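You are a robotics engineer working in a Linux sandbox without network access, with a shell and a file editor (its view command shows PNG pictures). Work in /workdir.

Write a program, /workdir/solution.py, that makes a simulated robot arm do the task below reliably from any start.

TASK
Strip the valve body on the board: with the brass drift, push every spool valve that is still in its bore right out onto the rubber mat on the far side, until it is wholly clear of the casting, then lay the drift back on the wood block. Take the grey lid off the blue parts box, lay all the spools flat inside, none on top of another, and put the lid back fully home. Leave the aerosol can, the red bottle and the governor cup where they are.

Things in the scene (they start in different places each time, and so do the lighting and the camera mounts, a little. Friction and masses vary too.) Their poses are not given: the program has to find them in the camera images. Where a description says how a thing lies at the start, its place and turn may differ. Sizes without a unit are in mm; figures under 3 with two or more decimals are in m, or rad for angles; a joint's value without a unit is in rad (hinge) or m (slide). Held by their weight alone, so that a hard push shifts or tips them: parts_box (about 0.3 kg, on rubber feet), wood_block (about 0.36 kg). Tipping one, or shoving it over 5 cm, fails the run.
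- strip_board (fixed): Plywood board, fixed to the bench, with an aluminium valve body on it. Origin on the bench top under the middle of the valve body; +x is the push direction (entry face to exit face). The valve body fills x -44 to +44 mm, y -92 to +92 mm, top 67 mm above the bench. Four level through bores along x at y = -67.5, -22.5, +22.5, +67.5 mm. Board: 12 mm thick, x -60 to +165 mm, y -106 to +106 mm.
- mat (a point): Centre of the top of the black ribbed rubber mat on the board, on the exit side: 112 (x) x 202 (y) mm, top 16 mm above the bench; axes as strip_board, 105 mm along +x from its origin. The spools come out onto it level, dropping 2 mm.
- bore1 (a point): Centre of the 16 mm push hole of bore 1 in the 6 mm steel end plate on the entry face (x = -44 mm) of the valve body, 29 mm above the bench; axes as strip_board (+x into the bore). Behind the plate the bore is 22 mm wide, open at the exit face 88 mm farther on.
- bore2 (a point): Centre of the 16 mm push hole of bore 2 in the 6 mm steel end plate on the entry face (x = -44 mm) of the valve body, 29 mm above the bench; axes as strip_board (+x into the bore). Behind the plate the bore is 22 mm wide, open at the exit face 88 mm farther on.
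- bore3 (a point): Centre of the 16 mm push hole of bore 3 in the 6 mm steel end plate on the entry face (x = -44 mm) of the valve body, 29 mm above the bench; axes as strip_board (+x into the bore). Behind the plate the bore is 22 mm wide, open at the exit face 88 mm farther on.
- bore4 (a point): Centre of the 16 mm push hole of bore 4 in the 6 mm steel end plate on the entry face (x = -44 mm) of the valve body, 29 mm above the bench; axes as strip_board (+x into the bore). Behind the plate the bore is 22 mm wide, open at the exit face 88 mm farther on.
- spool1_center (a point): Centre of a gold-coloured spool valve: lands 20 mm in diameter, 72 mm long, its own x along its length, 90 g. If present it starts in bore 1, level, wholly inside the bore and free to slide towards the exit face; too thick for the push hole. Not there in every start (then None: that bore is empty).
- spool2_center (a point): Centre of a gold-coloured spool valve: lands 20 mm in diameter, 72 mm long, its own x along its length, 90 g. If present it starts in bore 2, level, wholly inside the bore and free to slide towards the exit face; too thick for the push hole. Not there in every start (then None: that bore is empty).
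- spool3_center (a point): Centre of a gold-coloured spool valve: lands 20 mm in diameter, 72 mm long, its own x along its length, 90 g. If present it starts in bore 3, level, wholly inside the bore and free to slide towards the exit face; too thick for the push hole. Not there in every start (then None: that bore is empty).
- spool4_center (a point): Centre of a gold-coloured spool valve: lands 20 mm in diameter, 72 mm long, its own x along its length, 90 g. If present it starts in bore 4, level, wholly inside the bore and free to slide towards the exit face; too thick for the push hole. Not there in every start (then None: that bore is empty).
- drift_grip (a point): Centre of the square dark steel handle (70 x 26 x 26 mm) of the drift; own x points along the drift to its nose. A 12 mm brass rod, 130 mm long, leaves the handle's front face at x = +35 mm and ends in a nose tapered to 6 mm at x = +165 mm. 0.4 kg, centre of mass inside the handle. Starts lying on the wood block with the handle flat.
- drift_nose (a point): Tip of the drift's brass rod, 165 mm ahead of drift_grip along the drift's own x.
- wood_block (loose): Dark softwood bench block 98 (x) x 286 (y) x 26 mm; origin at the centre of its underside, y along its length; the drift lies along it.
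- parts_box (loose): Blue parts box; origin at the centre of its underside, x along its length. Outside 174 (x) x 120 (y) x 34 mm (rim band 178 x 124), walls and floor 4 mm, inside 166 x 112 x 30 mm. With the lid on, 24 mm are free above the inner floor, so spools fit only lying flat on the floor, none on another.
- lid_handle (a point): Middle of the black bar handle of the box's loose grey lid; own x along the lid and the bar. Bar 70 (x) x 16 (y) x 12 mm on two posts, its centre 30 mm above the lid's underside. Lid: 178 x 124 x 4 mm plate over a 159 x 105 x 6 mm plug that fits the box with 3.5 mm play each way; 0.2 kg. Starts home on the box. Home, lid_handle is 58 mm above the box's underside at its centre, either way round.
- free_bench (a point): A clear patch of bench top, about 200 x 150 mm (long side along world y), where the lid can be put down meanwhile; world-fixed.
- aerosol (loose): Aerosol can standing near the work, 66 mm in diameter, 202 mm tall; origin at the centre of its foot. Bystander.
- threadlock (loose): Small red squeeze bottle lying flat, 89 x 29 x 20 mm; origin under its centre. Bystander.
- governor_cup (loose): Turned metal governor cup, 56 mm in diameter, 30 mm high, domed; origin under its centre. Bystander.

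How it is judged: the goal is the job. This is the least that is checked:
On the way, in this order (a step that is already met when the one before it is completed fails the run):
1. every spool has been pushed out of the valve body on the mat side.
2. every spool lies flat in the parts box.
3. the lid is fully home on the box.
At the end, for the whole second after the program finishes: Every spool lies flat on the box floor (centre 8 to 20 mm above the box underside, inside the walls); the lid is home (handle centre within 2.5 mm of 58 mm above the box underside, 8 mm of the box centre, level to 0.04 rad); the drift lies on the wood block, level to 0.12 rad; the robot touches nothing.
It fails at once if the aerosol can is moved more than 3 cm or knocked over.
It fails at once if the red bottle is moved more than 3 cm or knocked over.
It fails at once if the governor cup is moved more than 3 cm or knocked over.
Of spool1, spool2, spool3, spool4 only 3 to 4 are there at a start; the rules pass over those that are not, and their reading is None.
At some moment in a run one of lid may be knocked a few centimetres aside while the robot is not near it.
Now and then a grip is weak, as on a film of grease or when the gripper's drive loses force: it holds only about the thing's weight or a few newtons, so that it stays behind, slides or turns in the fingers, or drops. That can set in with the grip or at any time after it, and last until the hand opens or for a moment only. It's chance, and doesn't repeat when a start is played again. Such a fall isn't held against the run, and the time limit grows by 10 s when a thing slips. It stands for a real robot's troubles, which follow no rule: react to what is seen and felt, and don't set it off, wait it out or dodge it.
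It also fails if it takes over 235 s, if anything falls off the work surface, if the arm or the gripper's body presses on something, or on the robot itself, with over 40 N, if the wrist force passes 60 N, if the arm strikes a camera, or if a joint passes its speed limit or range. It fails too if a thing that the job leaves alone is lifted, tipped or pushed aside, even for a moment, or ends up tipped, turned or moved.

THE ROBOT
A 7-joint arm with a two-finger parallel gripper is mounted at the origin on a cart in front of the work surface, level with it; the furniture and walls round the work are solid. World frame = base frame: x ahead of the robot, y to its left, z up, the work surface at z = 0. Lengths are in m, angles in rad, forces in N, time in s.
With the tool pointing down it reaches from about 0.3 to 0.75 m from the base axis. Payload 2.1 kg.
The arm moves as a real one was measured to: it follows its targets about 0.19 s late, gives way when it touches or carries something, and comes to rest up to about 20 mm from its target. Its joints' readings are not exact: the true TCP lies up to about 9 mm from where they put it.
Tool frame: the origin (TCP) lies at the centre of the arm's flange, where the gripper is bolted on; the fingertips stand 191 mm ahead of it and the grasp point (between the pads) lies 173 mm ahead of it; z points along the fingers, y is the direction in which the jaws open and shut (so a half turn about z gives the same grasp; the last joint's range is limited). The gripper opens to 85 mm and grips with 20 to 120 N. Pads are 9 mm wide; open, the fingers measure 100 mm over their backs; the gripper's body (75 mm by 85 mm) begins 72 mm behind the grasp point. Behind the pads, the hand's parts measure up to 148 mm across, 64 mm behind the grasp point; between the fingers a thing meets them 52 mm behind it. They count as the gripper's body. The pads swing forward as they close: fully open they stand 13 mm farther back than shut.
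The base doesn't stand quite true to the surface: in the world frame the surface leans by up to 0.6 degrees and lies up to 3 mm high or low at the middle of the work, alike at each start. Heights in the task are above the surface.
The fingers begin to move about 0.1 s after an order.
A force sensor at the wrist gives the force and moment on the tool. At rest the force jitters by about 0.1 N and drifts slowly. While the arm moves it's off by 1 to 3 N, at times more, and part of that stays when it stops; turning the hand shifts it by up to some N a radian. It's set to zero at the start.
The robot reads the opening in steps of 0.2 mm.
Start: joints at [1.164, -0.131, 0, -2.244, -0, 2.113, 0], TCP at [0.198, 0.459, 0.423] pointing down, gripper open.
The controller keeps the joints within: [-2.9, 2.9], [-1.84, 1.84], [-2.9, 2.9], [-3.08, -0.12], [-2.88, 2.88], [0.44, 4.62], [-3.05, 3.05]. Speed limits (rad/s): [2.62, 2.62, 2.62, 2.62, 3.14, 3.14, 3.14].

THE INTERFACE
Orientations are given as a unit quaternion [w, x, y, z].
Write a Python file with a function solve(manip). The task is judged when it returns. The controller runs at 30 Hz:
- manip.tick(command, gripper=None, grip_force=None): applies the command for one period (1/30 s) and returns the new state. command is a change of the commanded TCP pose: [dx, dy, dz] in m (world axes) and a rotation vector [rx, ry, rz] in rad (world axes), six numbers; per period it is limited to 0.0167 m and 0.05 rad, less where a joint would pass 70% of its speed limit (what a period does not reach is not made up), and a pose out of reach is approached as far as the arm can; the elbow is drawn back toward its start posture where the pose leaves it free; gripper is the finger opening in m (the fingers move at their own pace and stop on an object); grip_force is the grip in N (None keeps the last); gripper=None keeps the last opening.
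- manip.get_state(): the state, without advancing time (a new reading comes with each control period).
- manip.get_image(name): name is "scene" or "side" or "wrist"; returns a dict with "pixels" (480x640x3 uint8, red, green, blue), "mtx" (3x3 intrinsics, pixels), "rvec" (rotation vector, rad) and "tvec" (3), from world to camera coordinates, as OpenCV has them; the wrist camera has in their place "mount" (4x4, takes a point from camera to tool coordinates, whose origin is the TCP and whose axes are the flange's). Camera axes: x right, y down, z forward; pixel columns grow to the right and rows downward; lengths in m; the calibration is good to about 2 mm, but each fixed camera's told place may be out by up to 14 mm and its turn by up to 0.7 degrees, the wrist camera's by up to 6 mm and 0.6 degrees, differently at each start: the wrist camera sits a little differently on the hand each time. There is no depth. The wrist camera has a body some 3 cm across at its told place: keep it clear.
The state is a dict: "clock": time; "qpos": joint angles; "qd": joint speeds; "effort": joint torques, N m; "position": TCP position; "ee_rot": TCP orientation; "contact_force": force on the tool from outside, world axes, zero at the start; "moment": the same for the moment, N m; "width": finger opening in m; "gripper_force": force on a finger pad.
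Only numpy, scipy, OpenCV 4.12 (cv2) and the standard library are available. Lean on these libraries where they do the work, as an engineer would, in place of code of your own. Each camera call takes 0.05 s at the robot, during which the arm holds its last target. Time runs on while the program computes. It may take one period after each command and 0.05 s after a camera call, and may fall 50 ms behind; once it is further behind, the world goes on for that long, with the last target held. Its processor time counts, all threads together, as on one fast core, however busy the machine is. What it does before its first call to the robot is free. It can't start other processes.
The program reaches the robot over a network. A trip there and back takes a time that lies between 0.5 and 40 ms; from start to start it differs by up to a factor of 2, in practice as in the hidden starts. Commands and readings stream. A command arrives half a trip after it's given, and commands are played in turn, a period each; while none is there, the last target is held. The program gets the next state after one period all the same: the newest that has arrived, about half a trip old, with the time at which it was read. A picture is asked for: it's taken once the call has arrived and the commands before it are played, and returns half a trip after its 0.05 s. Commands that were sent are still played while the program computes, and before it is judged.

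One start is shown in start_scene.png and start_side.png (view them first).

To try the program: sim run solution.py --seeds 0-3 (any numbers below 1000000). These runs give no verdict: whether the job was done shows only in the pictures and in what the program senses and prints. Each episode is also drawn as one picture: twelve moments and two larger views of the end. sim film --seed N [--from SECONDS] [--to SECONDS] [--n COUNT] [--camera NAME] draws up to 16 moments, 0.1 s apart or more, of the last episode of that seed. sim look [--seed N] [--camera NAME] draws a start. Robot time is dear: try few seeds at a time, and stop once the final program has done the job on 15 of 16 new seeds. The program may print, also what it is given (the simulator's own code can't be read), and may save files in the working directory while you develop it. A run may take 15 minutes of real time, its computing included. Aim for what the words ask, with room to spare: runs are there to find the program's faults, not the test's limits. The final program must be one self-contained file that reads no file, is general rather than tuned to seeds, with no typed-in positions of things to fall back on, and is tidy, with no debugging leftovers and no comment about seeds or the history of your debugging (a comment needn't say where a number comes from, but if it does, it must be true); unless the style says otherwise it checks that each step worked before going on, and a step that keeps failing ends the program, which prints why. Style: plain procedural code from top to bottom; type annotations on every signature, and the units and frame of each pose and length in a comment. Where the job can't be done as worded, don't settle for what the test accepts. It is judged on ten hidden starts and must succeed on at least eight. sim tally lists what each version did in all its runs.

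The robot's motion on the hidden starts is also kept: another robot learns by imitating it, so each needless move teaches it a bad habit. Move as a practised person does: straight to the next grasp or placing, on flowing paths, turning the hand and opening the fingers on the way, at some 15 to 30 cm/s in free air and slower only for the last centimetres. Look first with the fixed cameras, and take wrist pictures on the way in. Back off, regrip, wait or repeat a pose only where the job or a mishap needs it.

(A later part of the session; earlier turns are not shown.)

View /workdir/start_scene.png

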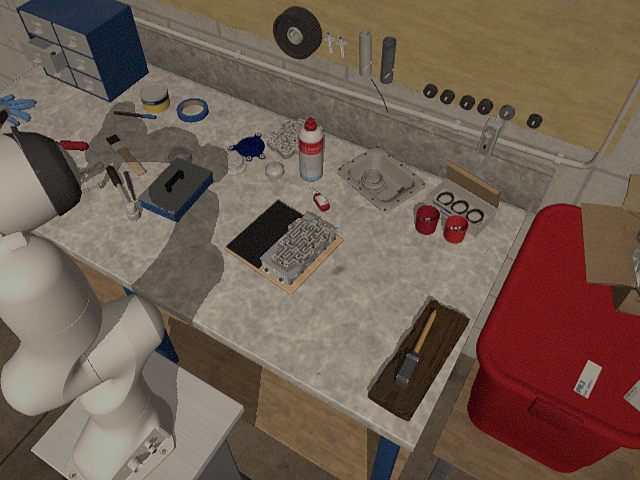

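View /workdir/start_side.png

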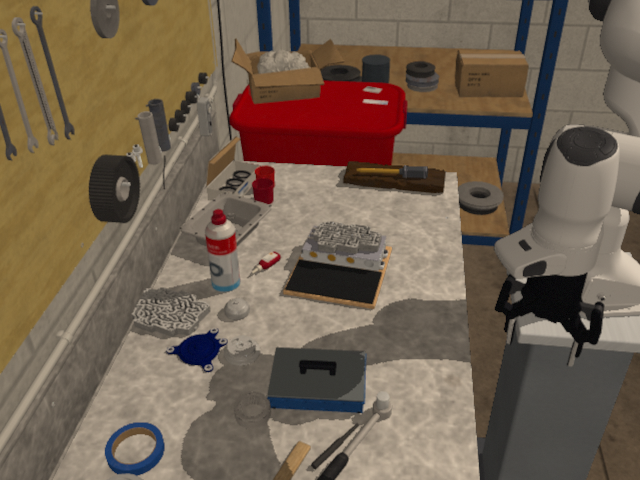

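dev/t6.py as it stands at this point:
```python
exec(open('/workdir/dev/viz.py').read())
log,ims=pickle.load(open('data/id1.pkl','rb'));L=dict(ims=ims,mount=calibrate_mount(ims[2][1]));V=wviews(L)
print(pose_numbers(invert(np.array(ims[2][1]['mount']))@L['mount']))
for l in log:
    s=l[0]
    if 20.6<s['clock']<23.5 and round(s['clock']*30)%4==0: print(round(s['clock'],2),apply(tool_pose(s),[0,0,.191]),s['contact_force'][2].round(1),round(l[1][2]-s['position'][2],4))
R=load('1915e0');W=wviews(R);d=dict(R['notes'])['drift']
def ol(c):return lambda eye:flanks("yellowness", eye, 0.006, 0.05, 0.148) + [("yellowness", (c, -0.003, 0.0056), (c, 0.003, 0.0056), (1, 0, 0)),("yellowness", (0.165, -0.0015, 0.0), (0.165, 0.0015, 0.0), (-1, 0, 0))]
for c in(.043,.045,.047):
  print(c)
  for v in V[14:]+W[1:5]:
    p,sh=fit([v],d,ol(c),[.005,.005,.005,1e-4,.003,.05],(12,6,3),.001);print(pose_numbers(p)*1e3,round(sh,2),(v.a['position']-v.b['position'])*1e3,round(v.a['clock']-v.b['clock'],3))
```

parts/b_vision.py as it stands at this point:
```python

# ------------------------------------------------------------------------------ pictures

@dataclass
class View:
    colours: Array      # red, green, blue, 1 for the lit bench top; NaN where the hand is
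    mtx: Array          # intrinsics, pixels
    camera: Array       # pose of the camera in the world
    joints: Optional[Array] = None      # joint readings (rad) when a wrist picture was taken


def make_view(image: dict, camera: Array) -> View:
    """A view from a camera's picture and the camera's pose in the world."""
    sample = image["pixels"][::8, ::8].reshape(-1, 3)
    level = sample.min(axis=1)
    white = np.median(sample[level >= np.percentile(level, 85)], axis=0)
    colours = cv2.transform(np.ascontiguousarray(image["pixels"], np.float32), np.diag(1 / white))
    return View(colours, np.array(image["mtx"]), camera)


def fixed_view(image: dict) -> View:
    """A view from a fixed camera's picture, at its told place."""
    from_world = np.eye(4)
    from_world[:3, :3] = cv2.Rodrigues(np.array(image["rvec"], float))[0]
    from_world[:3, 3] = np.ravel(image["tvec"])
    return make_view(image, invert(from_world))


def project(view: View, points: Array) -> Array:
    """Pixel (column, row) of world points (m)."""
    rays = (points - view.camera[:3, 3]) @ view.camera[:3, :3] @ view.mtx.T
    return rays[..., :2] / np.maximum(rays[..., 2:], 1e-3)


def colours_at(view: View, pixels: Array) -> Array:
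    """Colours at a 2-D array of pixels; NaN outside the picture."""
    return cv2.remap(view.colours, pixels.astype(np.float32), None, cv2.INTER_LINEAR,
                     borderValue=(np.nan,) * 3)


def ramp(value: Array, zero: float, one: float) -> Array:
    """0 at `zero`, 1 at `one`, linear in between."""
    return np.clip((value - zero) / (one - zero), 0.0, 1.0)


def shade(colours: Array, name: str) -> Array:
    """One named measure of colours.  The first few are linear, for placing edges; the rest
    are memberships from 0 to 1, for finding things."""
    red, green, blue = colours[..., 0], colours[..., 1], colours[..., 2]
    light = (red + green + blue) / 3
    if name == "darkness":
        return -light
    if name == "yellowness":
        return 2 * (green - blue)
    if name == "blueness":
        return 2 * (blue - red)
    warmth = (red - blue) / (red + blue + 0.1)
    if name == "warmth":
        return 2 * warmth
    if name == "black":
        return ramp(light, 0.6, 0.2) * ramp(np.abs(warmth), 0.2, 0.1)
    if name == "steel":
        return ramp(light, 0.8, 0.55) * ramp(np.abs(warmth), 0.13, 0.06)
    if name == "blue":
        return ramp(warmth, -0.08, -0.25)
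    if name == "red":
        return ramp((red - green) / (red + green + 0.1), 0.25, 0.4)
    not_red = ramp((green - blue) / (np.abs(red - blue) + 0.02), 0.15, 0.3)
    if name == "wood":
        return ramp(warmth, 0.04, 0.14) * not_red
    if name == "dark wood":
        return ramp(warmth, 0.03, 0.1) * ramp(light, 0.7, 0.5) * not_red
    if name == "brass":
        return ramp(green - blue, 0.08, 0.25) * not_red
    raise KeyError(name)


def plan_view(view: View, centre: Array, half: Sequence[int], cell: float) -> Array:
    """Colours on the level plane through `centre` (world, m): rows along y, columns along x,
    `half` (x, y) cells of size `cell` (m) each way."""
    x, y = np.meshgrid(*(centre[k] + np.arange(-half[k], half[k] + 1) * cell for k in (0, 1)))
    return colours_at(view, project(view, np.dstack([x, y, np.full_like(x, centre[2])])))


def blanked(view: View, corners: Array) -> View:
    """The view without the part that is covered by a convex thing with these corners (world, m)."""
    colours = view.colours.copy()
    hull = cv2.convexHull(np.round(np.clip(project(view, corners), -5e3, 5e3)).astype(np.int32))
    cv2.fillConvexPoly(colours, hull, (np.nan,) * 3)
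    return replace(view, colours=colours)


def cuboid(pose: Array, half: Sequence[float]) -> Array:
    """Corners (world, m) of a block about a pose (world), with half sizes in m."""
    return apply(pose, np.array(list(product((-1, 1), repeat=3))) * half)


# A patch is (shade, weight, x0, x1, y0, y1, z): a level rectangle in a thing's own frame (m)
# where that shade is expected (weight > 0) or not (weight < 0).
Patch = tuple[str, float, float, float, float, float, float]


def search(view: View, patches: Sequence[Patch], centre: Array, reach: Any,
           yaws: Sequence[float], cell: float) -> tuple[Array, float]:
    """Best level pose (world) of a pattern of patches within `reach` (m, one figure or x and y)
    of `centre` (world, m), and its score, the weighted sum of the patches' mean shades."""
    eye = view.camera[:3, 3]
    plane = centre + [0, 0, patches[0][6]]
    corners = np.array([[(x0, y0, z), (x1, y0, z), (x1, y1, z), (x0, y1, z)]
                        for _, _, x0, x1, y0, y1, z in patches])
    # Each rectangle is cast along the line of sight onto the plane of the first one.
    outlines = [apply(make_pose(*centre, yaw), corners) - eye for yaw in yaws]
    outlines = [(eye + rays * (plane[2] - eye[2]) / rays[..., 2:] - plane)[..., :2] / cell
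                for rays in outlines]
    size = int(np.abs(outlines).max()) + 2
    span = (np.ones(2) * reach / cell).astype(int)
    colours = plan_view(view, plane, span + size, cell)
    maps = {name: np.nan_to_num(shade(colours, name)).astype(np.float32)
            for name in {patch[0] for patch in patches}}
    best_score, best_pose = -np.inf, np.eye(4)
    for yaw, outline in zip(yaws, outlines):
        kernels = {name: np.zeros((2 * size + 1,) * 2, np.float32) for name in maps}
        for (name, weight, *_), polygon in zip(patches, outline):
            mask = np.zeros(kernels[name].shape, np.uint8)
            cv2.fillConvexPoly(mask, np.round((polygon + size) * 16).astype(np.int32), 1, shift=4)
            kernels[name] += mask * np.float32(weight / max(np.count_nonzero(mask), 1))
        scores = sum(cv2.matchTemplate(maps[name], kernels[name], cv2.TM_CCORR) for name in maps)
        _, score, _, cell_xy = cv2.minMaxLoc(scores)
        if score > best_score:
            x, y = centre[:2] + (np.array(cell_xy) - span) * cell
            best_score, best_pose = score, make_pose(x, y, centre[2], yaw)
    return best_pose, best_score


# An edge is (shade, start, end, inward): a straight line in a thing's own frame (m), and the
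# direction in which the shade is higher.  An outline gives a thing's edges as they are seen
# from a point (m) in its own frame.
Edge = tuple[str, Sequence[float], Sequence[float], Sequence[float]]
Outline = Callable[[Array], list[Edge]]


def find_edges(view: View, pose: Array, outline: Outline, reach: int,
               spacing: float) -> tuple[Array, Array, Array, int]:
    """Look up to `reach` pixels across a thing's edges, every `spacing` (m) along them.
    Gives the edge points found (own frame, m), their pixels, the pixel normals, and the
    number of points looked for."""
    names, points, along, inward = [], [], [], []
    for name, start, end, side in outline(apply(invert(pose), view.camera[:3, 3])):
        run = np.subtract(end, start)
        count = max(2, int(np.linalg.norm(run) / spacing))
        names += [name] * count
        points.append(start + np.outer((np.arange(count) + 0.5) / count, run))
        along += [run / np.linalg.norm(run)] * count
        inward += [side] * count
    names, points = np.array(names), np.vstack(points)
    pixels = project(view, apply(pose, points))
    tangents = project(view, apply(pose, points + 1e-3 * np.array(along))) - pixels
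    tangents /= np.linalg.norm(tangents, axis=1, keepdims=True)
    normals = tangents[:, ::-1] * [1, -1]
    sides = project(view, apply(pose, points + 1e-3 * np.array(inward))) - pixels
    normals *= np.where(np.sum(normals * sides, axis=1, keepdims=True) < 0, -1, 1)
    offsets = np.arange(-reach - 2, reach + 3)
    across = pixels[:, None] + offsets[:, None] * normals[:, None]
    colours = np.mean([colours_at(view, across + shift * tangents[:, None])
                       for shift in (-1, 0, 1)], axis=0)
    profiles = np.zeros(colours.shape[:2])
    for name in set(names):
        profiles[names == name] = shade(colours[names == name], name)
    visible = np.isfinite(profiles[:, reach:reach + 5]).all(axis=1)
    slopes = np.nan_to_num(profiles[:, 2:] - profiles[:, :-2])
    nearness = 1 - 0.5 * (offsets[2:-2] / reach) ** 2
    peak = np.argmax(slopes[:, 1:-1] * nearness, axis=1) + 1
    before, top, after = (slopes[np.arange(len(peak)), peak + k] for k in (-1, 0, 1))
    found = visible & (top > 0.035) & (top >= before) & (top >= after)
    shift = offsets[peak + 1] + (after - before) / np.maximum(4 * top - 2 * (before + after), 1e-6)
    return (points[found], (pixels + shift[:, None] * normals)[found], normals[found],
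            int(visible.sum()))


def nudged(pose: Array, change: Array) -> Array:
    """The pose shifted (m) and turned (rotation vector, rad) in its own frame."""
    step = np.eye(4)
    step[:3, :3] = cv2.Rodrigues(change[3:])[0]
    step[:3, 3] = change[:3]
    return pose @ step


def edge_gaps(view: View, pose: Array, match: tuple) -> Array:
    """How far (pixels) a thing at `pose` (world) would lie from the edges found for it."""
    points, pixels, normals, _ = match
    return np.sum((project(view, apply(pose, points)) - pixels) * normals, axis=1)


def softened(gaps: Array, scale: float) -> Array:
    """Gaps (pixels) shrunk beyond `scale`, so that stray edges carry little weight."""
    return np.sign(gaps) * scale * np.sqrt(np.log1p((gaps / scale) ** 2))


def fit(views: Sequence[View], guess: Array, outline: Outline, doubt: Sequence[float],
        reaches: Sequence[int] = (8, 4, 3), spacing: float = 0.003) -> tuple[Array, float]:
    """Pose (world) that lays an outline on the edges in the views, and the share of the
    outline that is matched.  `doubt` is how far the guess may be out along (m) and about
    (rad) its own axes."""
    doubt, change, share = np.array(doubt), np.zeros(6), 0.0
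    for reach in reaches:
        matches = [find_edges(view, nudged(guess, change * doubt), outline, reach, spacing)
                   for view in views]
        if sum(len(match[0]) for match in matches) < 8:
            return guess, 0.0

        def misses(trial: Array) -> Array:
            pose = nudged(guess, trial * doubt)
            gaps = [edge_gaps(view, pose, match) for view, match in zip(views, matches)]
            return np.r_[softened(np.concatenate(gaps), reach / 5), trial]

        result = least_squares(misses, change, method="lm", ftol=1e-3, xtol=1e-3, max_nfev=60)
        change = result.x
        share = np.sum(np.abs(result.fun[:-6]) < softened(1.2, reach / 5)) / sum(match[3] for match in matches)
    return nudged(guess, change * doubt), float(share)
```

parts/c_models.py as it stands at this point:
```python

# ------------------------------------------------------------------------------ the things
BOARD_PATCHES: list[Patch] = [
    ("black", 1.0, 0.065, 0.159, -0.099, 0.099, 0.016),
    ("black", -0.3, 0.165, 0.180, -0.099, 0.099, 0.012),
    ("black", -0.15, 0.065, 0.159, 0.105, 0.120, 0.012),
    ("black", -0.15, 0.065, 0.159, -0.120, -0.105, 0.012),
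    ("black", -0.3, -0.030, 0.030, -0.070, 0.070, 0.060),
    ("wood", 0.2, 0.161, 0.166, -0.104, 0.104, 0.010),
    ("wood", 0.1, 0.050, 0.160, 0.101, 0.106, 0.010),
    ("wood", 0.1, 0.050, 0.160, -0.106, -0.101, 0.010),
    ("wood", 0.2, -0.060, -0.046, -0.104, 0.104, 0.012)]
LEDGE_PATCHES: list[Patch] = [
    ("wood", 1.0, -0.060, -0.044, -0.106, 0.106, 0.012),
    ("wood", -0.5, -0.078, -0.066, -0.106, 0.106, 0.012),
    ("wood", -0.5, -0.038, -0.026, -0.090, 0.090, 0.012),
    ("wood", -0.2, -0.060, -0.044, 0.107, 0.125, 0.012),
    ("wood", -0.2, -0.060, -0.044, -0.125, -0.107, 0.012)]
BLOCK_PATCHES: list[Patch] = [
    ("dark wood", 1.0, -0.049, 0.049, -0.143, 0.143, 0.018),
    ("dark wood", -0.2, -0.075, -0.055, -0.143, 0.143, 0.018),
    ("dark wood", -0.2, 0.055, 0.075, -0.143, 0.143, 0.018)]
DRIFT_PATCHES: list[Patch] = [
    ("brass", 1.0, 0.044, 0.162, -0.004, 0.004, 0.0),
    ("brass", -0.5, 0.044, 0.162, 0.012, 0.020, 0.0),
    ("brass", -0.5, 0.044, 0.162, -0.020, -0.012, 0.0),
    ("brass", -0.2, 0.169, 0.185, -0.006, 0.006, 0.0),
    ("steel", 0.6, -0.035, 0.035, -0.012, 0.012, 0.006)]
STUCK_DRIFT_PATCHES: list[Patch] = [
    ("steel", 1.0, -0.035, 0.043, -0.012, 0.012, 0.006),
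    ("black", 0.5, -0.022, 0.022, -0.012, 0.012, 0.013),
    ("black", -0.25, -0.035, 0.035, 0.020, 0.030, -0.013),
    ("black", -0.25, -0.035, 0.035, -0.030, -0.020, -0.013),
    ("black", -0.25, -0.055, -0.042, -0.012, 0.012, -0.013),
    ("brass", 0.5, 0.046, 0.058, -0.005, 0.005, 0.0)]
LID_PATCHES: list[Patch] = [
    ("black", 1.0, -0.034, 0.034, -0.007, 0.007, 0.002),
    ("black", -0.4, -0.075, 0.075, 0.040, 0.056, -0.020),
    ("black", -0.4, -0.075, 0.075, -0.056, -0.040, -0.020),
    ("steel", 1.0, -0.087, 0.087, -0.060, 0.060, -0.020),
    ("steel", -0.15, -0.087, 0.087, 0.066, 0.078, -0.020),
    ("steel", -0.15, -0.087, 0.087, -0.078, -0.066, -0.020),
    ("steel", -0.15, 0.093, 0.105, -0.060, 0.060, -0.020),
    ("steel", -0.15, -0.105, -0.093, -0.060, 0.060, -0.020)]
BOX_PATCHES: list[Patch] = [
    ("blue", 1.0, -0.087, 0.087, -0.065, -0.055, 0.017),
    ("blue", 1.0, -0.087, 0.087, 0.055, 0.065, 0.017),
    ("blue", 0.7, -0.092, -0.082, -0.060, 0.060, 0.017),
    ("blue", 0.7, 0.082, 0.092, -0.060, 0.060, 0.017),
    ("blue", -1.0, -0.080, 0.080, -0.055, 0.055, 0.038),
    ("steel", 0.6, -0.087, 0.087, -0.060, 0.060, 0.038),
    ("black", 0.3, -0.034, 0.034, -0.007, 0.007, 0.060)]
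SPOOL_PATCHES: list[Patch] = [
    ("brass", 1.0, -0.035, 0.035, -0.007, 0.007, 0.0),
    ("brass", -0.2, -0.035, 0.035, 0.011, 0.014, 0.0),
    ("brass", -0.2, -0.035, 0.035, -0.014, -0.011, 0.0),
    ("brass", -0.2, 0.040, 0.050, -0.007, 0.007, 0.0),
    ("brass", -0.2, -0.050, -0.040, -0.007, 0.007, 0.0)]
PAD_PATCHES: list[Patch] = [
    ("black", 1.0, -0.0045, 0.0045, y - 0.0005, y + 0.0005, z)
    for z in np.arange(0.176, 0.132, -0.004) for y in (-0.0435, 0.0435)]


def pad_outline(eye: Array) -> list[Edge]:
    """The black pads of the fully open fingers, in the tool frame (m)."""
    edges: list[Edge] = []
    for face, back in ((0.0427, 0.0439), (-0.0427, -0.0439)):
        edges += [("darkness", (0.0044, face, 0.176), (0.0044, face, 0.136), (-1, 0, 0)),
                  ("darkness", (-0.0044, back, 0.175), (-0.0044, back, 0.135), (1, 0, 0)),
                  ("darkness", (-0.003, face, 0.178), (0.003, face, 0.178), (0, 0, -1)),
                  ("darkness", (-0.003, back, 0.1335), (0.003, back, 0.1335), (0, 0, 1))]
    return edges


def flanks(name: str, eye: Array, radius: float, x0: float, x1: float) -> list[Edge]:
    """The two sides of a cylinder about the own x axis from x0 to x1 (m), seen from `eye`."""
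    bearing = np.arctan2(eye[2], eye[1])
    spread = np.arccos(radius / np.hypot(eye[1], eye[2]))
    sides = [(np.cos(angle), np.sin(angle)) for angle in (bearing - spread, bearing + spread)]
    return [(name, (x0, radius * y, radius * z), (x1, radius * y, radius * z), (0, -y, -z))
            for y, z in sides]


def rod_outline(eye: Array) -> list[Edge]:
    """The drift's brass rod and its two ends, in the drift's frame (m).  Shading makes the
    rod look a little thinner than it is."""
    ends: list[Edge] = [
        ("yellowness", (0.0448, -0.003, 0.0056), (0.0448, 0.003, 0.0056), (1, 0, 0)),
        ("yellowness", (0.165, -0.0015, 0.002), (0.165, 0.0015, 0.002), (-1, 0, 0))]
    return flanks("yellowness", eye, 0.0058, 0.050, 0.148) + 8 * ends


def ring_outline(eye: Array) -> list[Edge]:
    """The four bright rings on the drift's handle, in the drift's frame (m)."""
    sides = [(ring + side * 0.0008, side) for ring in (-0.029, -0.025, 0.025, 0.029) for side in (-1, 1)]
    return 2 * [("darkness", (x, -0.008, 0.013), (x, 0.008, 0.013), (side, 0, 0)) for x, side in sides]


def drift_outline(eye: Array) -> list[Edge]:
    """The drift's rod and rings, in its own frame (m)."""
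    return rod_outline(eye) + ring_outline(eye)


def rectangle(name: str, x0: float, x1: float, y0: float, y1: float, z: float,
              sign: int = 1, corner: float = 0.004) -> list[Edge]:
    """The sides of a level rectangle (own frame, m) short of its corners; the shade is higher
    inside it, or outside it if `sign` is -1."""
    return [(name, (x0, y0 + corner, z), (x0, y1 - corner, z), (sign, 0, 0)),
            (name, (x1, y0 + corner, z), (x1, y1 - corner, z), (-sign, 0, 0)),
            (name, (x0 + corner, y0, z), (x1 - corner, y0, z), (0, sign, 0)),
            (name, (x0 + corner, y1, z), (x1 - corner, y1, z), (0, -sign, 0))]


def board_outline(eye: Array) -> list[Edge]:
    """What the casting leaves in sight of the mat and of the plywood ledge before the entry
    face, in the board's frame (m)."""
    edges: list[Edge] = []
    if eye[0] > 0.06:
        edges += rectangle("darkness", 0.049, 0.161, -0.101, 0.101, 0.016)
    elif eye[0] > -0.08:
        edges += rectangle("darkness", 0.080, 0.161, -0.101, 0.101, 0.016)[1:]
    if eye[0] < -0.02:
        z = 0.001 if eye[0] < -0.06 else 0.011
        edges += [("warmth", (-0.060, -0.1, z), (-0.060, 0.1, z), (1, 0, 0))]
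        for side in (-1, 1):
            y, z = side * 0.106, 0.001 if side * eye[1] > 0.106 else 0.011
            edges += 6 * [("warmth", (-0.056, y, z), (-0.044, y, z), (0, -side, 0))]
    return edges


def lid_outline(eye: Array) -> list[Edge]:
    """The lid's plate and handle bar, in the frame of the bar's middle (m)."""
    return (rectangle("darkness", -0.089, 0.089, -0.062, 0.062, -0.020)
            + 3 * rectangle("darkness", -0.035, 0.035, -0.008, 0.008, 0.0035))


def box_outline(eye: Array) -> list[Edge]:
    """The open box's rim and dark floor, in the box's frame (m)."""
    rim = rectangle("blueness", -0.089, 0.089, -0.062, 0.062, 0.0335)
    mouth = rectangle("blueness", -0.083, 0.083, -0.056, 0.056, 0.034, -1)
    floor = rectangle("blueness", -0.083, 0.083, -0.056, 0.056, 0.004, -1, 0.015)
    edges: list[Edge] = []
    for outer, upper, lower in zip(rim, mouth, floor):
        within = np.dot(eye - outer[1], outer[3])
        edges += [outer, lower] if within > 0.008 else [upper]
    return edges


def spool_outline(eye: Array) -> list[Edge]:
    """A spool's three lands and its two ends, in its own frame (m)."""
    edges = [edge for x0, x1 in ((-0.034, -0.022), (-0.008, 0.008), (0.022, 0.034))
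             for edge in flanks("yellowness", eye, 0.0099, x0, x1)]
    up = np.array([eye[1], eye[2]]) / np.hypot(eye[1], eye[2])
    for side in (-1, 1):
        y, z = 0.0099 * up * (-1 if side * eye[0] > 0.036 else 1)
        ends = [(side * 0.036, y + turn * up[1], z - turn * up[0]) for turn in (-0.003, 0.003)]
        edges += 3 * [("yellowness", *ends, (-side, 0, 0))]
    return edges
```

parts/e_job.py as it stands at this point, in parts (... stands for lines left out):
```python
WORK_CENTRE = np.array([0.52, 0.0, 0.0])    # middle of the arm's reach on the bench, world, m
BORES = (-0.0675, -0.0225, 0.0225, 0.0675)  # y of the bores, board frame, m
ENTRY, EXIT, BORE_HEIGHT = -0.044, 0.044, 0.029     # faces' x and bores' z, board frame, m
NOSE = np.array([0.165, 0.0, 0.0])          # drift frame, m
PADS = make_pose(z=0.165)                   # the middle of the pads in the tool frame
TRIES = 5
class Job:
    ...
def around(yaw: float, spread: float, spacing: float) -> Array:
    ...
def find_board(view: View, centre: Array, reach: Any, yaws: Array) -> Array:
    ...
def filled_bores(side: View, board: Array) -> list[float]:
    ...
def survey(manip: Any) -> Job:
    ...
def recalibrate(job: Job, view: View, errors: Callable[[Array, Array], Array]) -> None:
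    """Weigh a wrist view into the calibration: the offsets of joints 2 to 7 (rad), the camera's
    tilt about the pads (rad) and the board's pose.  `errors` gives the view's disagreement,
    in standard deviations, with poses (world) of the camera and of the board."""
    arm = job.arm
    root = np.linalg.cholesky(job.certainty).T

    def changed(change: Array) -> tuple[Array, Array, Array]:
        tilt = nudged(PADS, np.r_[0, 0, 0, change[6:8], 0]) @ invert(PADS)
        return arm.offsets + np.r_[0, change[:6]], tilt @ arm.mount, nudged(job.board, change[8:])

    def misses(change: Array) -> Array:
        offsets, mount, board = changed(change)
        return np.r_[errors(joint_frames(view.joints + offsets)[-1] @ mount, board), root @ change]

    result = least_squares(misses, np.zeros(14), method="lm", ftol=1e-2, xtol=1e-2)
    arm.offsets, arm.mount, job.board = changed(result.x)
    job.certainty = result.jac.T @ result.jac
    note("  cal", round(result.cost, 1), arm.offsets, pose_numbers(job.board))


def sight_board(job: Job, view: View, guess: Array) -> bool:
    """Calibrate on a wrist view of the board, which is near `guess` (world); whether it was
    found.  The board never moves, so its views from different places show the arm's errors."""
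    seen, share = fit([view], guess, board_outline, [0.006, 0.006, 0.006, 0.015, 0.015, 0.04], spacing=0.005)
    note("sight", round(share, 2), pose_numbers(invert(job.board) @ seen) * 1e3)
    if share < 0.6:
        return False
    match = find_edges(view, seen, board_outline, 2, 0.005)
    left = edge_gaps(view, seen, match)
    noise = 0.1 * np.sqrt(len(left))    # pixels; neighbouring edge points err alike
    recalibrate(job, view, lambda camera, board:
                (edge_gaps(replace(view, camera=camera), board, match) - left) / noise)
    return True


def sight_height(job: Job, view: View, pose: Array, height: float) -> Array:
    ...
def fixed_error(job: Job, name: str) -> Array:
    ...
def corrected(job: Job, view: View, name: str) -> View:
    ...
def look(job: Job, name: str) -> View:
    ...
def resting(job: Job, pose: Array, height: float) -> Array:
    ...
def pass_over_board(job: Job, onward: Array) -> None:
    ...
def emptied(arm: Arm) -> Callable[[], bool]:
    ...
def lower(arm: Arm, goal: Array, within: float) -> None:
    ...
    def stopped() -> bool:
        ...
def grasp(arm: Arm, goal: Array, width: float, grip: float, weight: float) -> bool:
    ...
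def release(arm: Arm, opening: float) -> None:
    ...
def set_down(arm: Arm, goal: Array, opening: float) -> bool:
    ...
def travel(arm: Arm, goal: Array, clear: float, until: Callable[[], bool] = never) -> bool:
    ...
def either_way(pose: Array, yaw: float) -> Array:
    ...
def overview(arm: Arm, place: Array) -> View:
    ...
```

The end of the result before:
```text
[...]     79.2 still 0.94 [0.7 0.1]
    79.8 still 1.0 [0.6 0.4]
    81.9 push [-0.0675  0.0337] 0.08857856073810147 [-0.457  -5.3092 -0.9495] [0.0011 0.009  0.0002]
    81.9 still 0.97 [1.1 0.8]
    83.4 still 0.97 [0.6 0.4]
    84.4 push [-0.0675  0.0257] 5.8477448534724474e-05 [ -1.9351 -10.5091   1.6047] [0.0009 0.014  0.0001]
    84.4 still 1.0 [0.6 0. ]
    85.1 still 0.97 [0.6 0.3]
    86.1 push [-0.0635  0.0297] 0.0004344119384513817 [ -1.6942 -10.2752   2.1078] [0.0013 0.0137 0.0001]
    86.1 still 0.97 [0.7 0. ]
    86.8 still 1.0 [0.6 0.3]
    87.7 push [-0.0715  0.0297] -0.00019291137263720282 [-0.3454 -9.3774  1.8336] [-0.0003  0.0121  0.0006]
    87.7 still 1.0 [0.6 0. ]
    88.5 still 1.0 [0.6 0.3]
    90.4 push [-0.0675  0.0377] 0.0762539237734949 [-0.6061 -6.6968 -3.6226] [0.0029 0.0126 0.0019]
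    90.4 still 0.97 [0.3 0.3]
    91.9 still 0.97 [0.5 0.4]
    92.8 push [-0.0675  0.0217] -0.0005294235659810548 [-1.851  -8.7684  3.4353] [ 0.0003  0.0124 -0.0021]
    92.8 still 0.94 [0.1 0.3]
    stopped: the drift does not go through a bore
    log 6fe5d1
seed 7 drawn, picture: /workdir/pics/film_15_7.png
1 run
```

```bash
cd /workdir; python3 - <<'E'
exec(open('/workdir/dev/viz.py').read())
L=load('6fe5d1');V=wviews(L);im=[i for i in L['ims'] if i[0]=='wrist'][0][1];M=calibrate_mount(im);print(pose_numbers(invert(np.array(im['mount']))@M),pose_numbers(invert(np.array(im['mount']))@L['mount']))
v=make_view(im,M);o=[draw(v,[(np.eye(4),pad_outline)],1)]
print([(round(v.t,1),round(v.a['clock']-v.t,3)) for v in V[:12]])
o+=[draw(v,[],1) for v in V if round(v.t,1) in(32.8,77.0)]+[draw(V[i],[],1) for i in(1,2,4)]
L=load('7b06c1');V=wviews(L)
o+=[draw(v,[],1) for v in V if round(v.t,1) in(38.5,39.2,55.8,61.1,62.5,63.9)]
sheet(o,3)
E
```

View /workdir/pics/m.png

```text
[ 0.0015  0.0001  0.0032  0.0024 -0.0025  0.0009] [ 0.0029  0.0026  0.0027 -0.0001 -0.0116  0.0167]
[(0.1, 0.067), (2.5, 0.067), (3.1, 0.058), (4.8, 0.067), (5.4, 0.067), (6.7, 0.058), (9.3, 0.067), (9.4, 0.067), (13.3, 0.058), (14.0, 0.067), (14.5, 0.067), (15.8, 0.067)]
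```

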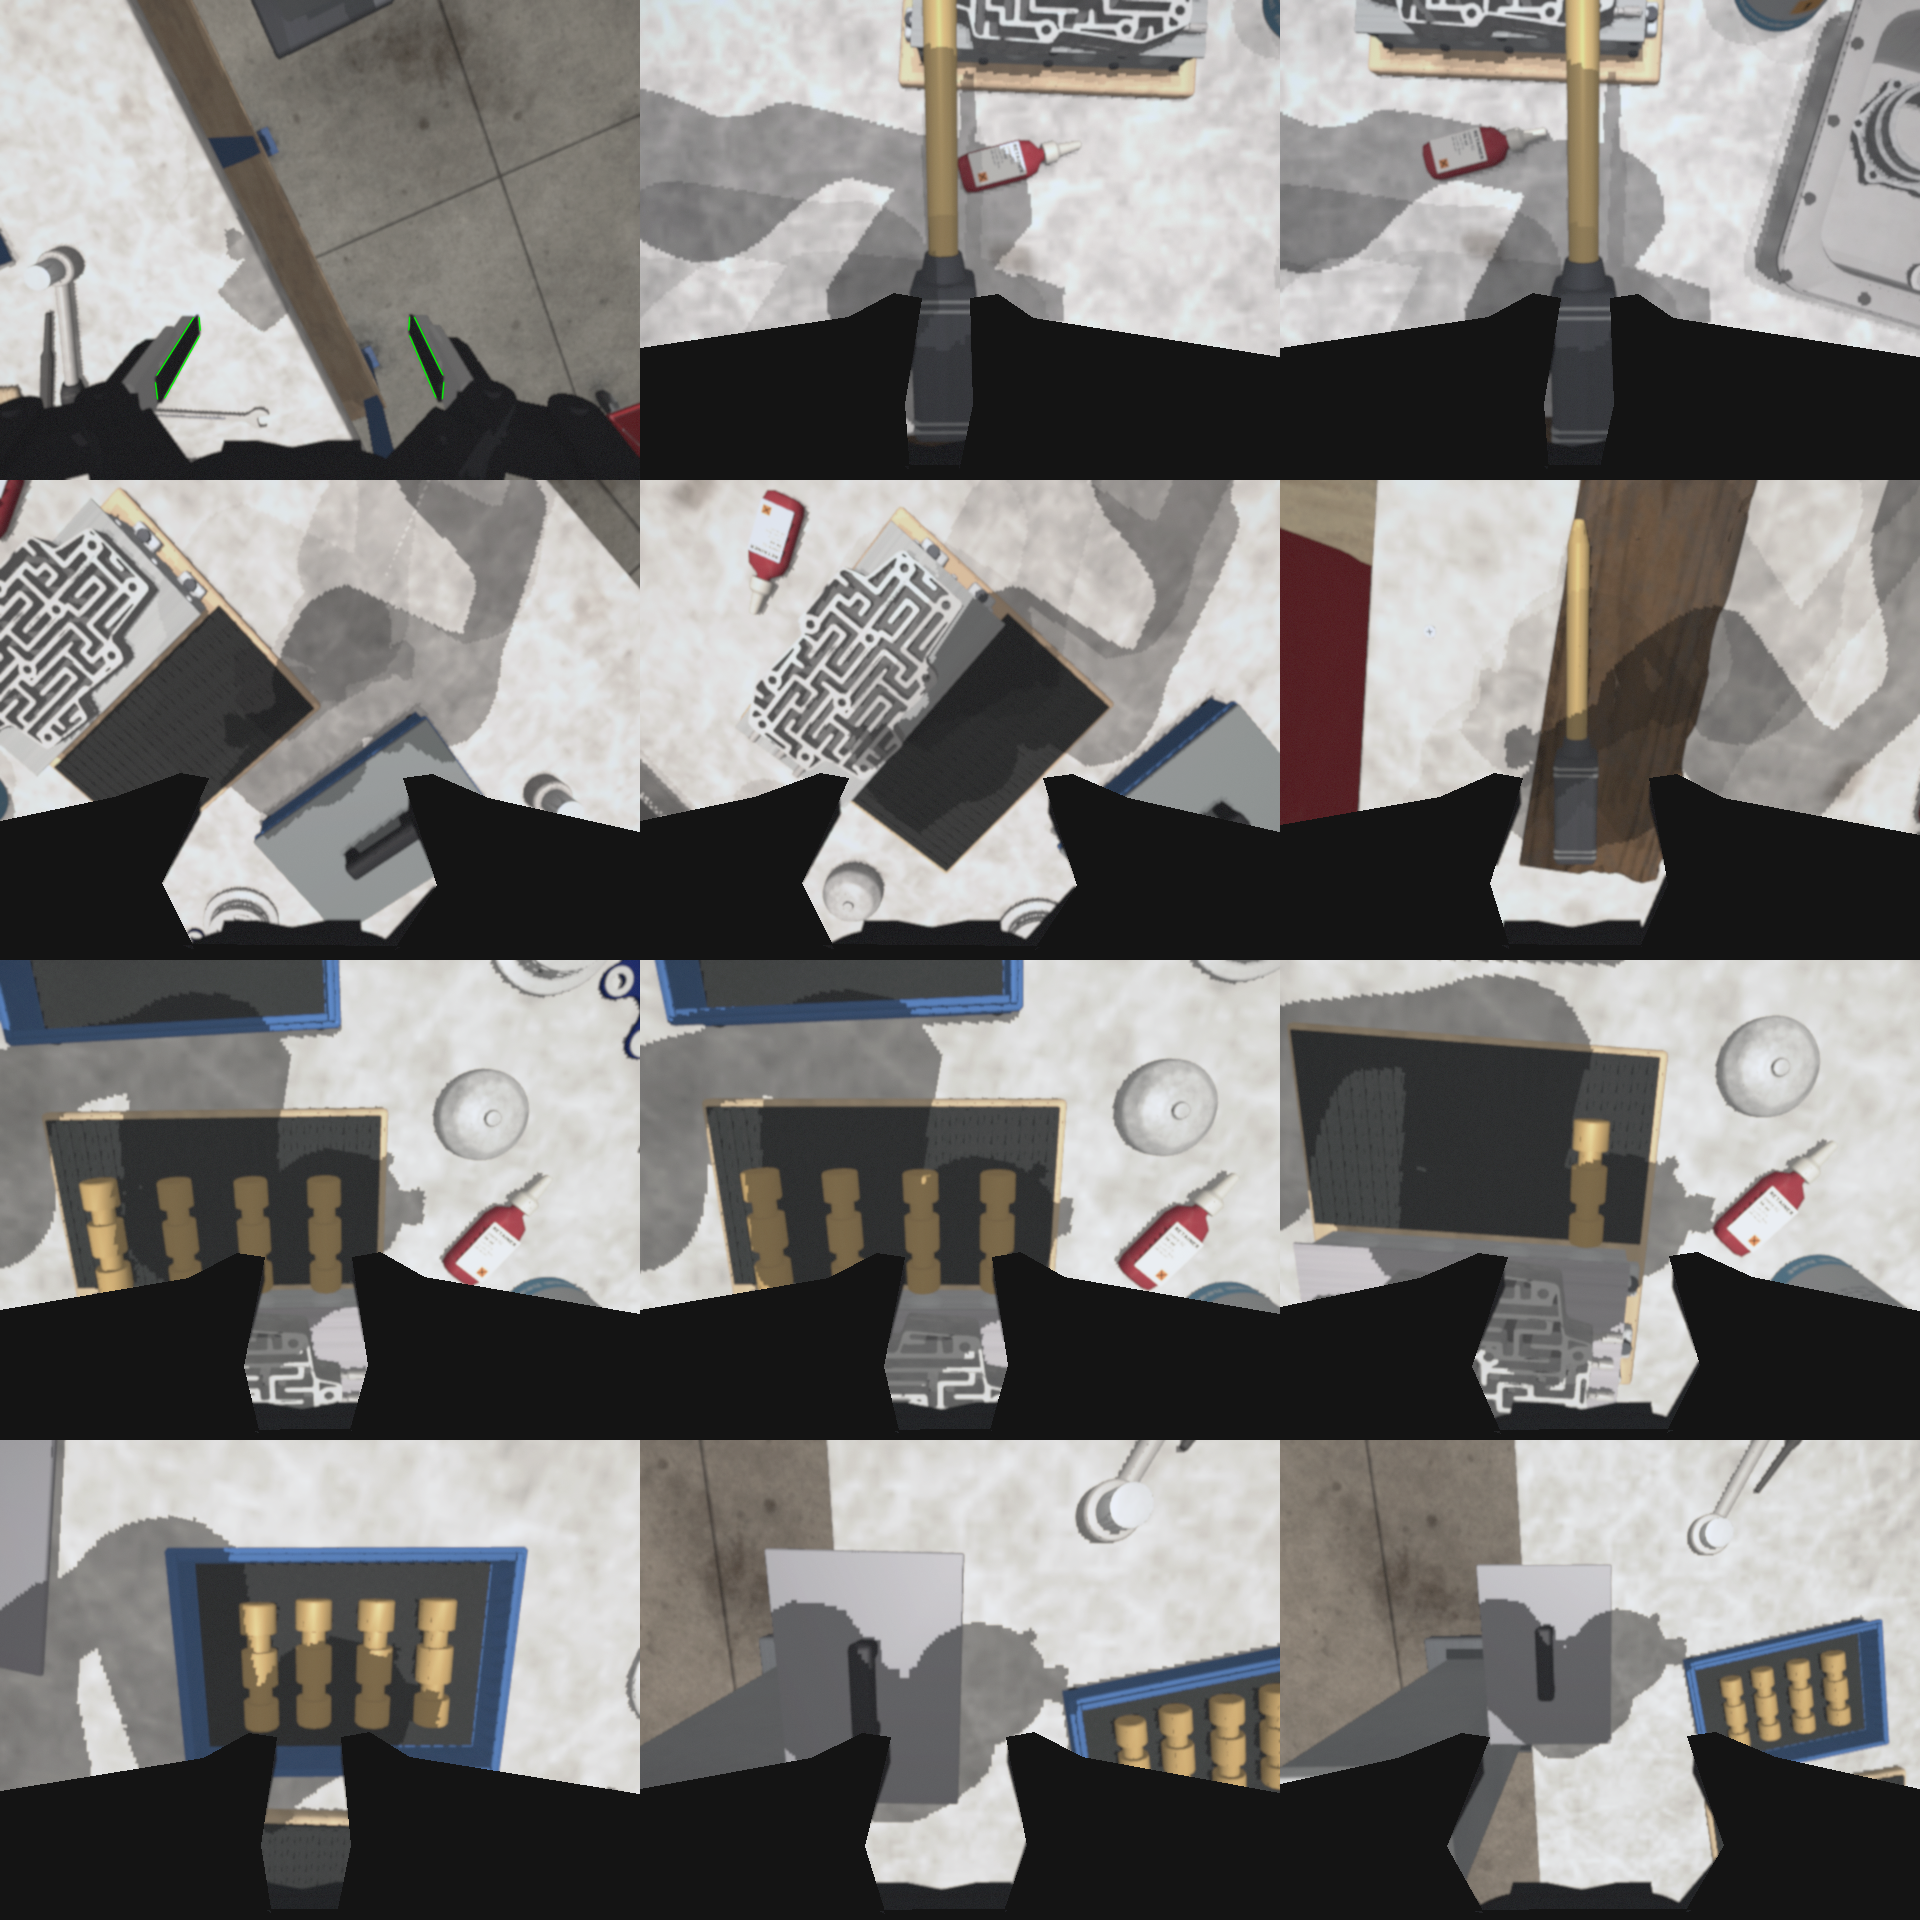

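```bash
cd /workdir; cat >> dev/viz.py <<'E'
def note(*a):pass
def rawviews(L):
    im=[i for i in L['ims'] if i[0]=='wrist'][0][1];L2=dict(L,mount=calibrate_mount(im),offsets=np.zeros(7));return wviews(L2),L2['mount']
def dots(im,v,p,o,S,reach=3):
    pts,pix,n,_=m=find_edges(v,p,o,reach,.002);g=edge_gaps(v,p,m)
    for q,e in zip(pix,g):cv2.circle(im,tuple(np.round((q+.5)*S-.5).astype(int)),1,(0,0,255) if abs(e)>.6 else (255,255,0),-1)
    return im
E
python3 - <<'E'
exec(open('/workdir/dev/viz.py').read())
L=load('6fe5d1');V,M=rawviews(L);b=make_pose(.592,.016,0,1.476);o=[]
for v in [V[1],V[2]]+[v for v in V if round(v.t,1) in(32.8,77.0)]:
    g,_=search(v,BOARD_PATCHES if v.t<9 else LEDGE_PATCHES,b[:3,3],.03,around(1.476,.06,.03),.002)
    p,sh=fit([v],g,board_outline,[0.006, 0.006, 0.006, 0.015, 0.015, 0.04]);print(pose_numbers(p),sh,apply(invert(p),v.camera[:3,3]))
    im=dots(draw(v,[(p,board_outline)],3),v,p,board_outline,3);o.append(im[250:1250,0:1500] if v.t<9 else im[0:400,200:1700])
cv2.imwrite('pics/m.png',np.vstack(o))
E
```

View /workdir/pics/m.png

```text
[ 0.5999  0.0194  0.0045  1.4826  0.0022 -0.0228] 0.9872611464968153 [0.097  0.1531 0.3611]
[ 0.5963  0.0184  0.0037  1.4866 -0.0027 -0.0055] 1.0 [0.0188 0.0833 0.3456]
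[ 0.5856  0.0159 -0.0014  1.4862  0.0002 -0.0004] 0.9473684210526315 [-0.1729  0.048   0.317 ]
[ 0.5843  0.0125 -0.0023  1.484   0.0007 -0.0027] 0.9035087719298246 [-0.1748 -0.0823  0.3121]
```

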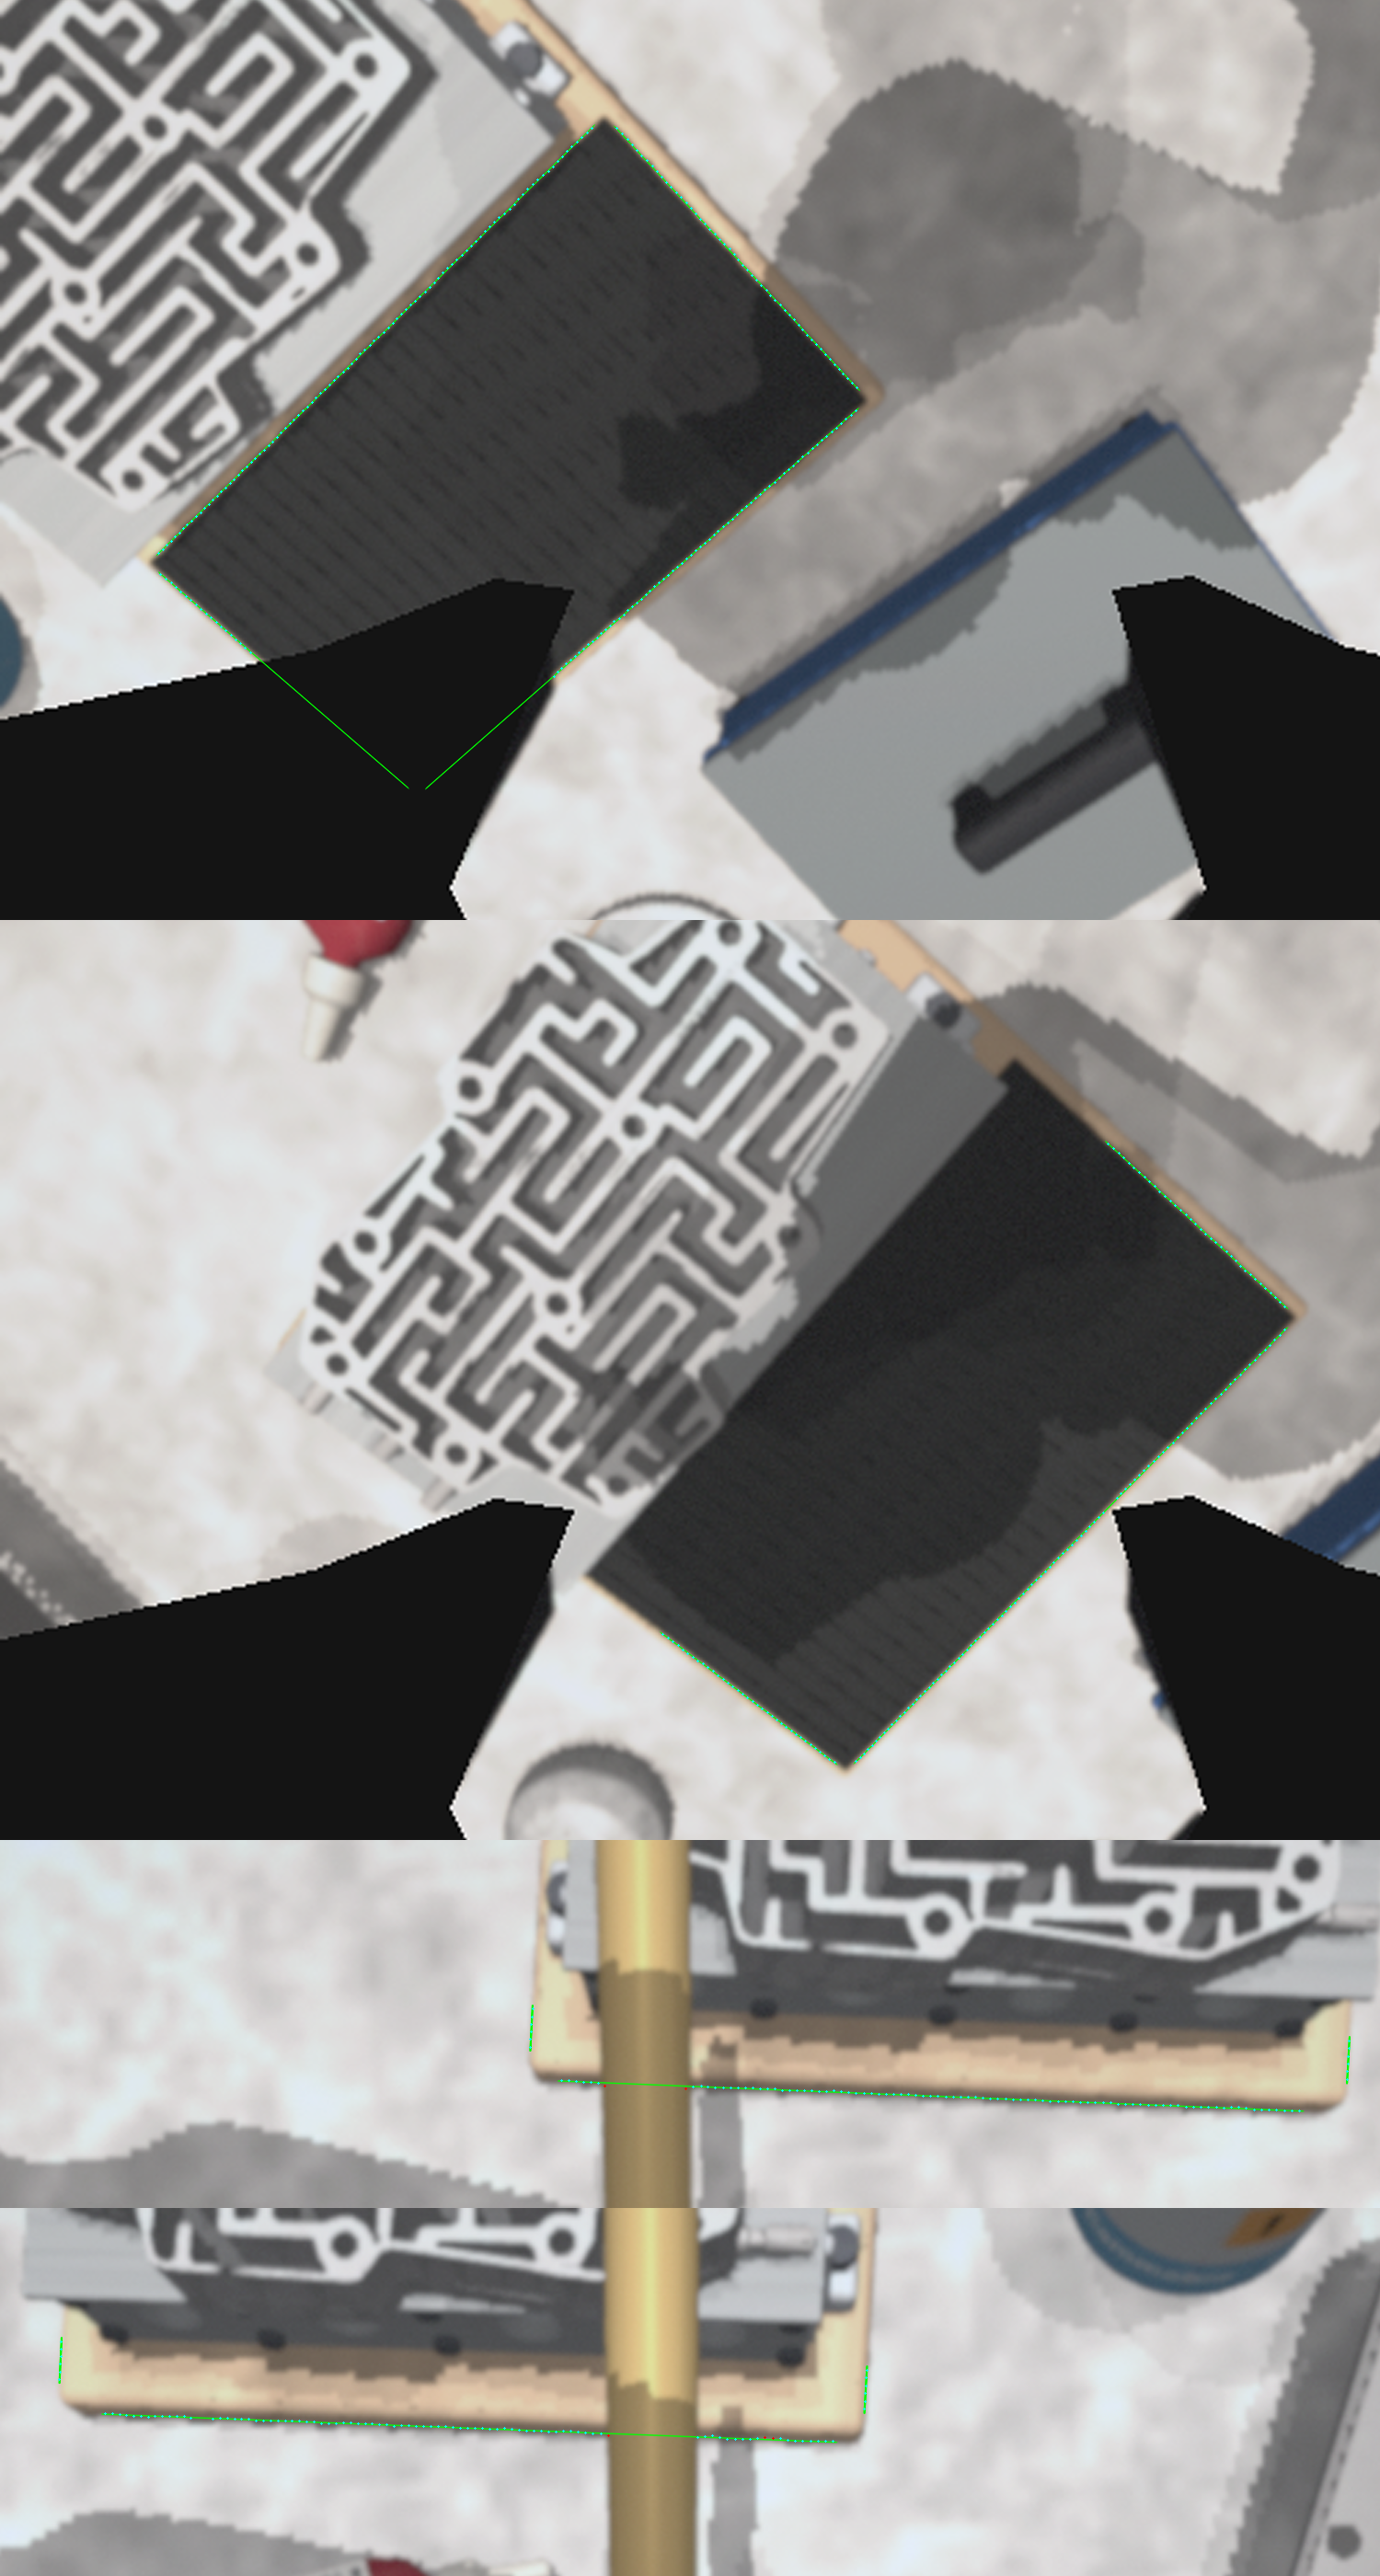

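```bash
cd /workdir; export OPENBLAS_NUM_THREADS=1; python3 - <<'E'
exec(open('dev/ed.py').read())
ed('b_vision.py','''    if name == "darkness":
        return -light
''','''    if name in ("darkness", "contrast"):
        return -light
    if name == "gloom":
        return -np.log(light + 0.05) / 2
''','''    if name == "brass":''','''    if name == "gold":
        return ramp((green - blue) / (green + blue + 0.1), 0.06, 0.15) * not_red
    if name == "brass":''',
"    nearness =","    slopes[names == \"contrast\"] = np.abs(slopes[names == \"contrast\"])\n    nearness =",
'''        profiles[names == name] = shade(colours[names == name], name)''','''        # On a wide search a dark thing's edge is told from its neighbours' by its ratio.
        measure = "gloom" if name == "darkness" and reach > 3 else name
        profiles[names == name] = shade(colours[names == name], measure)''',
"direction in which the shade is higher.","direction in which the shade is higher (\"contrast\": either).")
s=open('parts/c_models.py').read()
a=s.index('SPOOL_PATCHES');b=s.index('PAD_PATCHES');s=s[:a]+s[a:b].replace('"brass"','"gold"')+s[b:];open('parts/c_models.py','w').write(s)
ed('c_models.py',('LID_PATCHES: list','BOX_PATCHES'),'''LID_PATCHES: list[Patch] = [
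    ("gloom", 1.0, -0.033, 0.033, -0.006, 0.006, 0.003),
    ("gloom", -0.3, -0.033, 0.033, 0.011, 0.030, 0.003),
    ("gloom", -0.3, -0.033, 0.033, -0.030, -0.011, 0.003),
    ("gloom", -0.2, 0.038, 0.055, -0.008, 0.008, 0.003),
    ("gloom", -0.2, -0.055, -0.038, -0.008, 0.008, 0.003),
    ("blue", -0.3, -0.060, 0.060, -0.035, 0.035, -0.020),
    ("wood", -0.3, -0.060, 0.060, -0.035, 0.035, -0.020)]
''','rectangle("darkness", -0.089','rectangle("contrast", -0.089',
('    if eye[0] > 0.06:','    if eye[0] < -0.02'),'''    if eye[0] > -0.08:
        # Where the eye is beyond a side of the mat, the foot of that side is its outline.
        near = 0.049 if eye[0] > 0.06 else 0.080
        tops, feet = (rectangle("darkness", near, 0.161, -0.101, 0.101, z) for z in (0.016, 0.012))
        edges += [top if np.dot(eye - top[1], top[3]) > 0 else foot for top, foot in zip(tops, feet)]
        edges = edges if eye[0] > 0.06 else edges[1:]
''','edges += 3 * [("yellowness", *ends','edges += 6 * [("yellowness", *ends')
ed('e_job.py',('    def misses(change: Array) -> Array:\n        offsets','    note("  cal"'),'''    def misses(change: Array) -> Array:
        offsets, mount, board = changed(change)
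        camera = nudged(joint_frames(view.joints + offsets)[-1] @ mount, change[14:] * PICTURE_NOISE)
        return np.r_[errors(camera, board), root @ change[:14], change[14:]]

    result = least_squares(misses, np.zeros(20), method="lm", ftol=1e-2, xtol=1e-2)
    arm.offsets, arm.mount, job.board = changed(result.x)
    job.certainty = np.linalg.inv(np.linalg.inv(result.jac.T @ result.jac)[:14, :14])
''','change[8:])','change[8:14])','TRIES = 5','PICTURE_NOISE = np.array([0.0004] * 3 + [0.0007] * 3)   # of one view\'s camera pose, m and rad\nTRIES = 5',
"0.1 * np.sqrt(len(left))","0.15 * np.sqrt(len(left))","0.015, 0.015, 0.04], spacing=0.005)","0.01, 0.01, 0.04], (8, 4, 2), 0.005)")
E
cat > dev/replay.py <<'E'
exec(open('/workdir/dev/viz.py').read())
def note(*a):print('   ',*a)
def mkjob(L):
    class M:
        def get_image(s,n):return [i for i in L['ims'] if i[0]==n][0][1]
        def get_state(s):return L['ims'][2][3]
    return survey(M())
if __name__=='__main__':
  for h in sys.argv[1:]:
    print('==',h);L=load(h);V,_=rawviews(L);job=mkjob(L)
    for i,v in enumerate(V):
        v=reposed(job.arm,v);e=apply(invert(job.board),v.camera[:3,3]);pitch=pose_numbers(v.hand)[4]
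        if i in(1,2): g,_=search(v,BOARD_PATCHES,job.board[:3,3],.04,around(yaw_of(job.board),.06,.03),.004);g=resting(job,g,0)
        elif pitch<-.15 and v.t-V[i-1].t>.3: g,_=search(v, LEDGE_PATCHES, job.board[:3, 3], 0.016, around(yaw_of(job.board), 0.03, 0.03), 0.002);g=resting(job,g,0)
        elif .1<e[0]<.23 and abs(e[1])<.1 and .03<v.b['width']<.04:g=job.board
        else:continue
        print(round(v.t,1),e);sight_board(job,v,g)
E
python3 dev/replay.py 1915e0 7b06c1 6fe5d1
```

```text
== 1915e0
    bores [ 0.82  0.82  0.78 -0.08]
Traceback (most recent call last):
  File "/workdir/dev/replay.py", line 12, in <module>
    v=reposed(job.arm,v);e=apply(invert(job.board),v.camera[:3,3]);pitch=pose_numbers(v.hand)[4]
                                                                                      ^^^^^^
AttributeError: 'View' object has no attribute 'hand'
```

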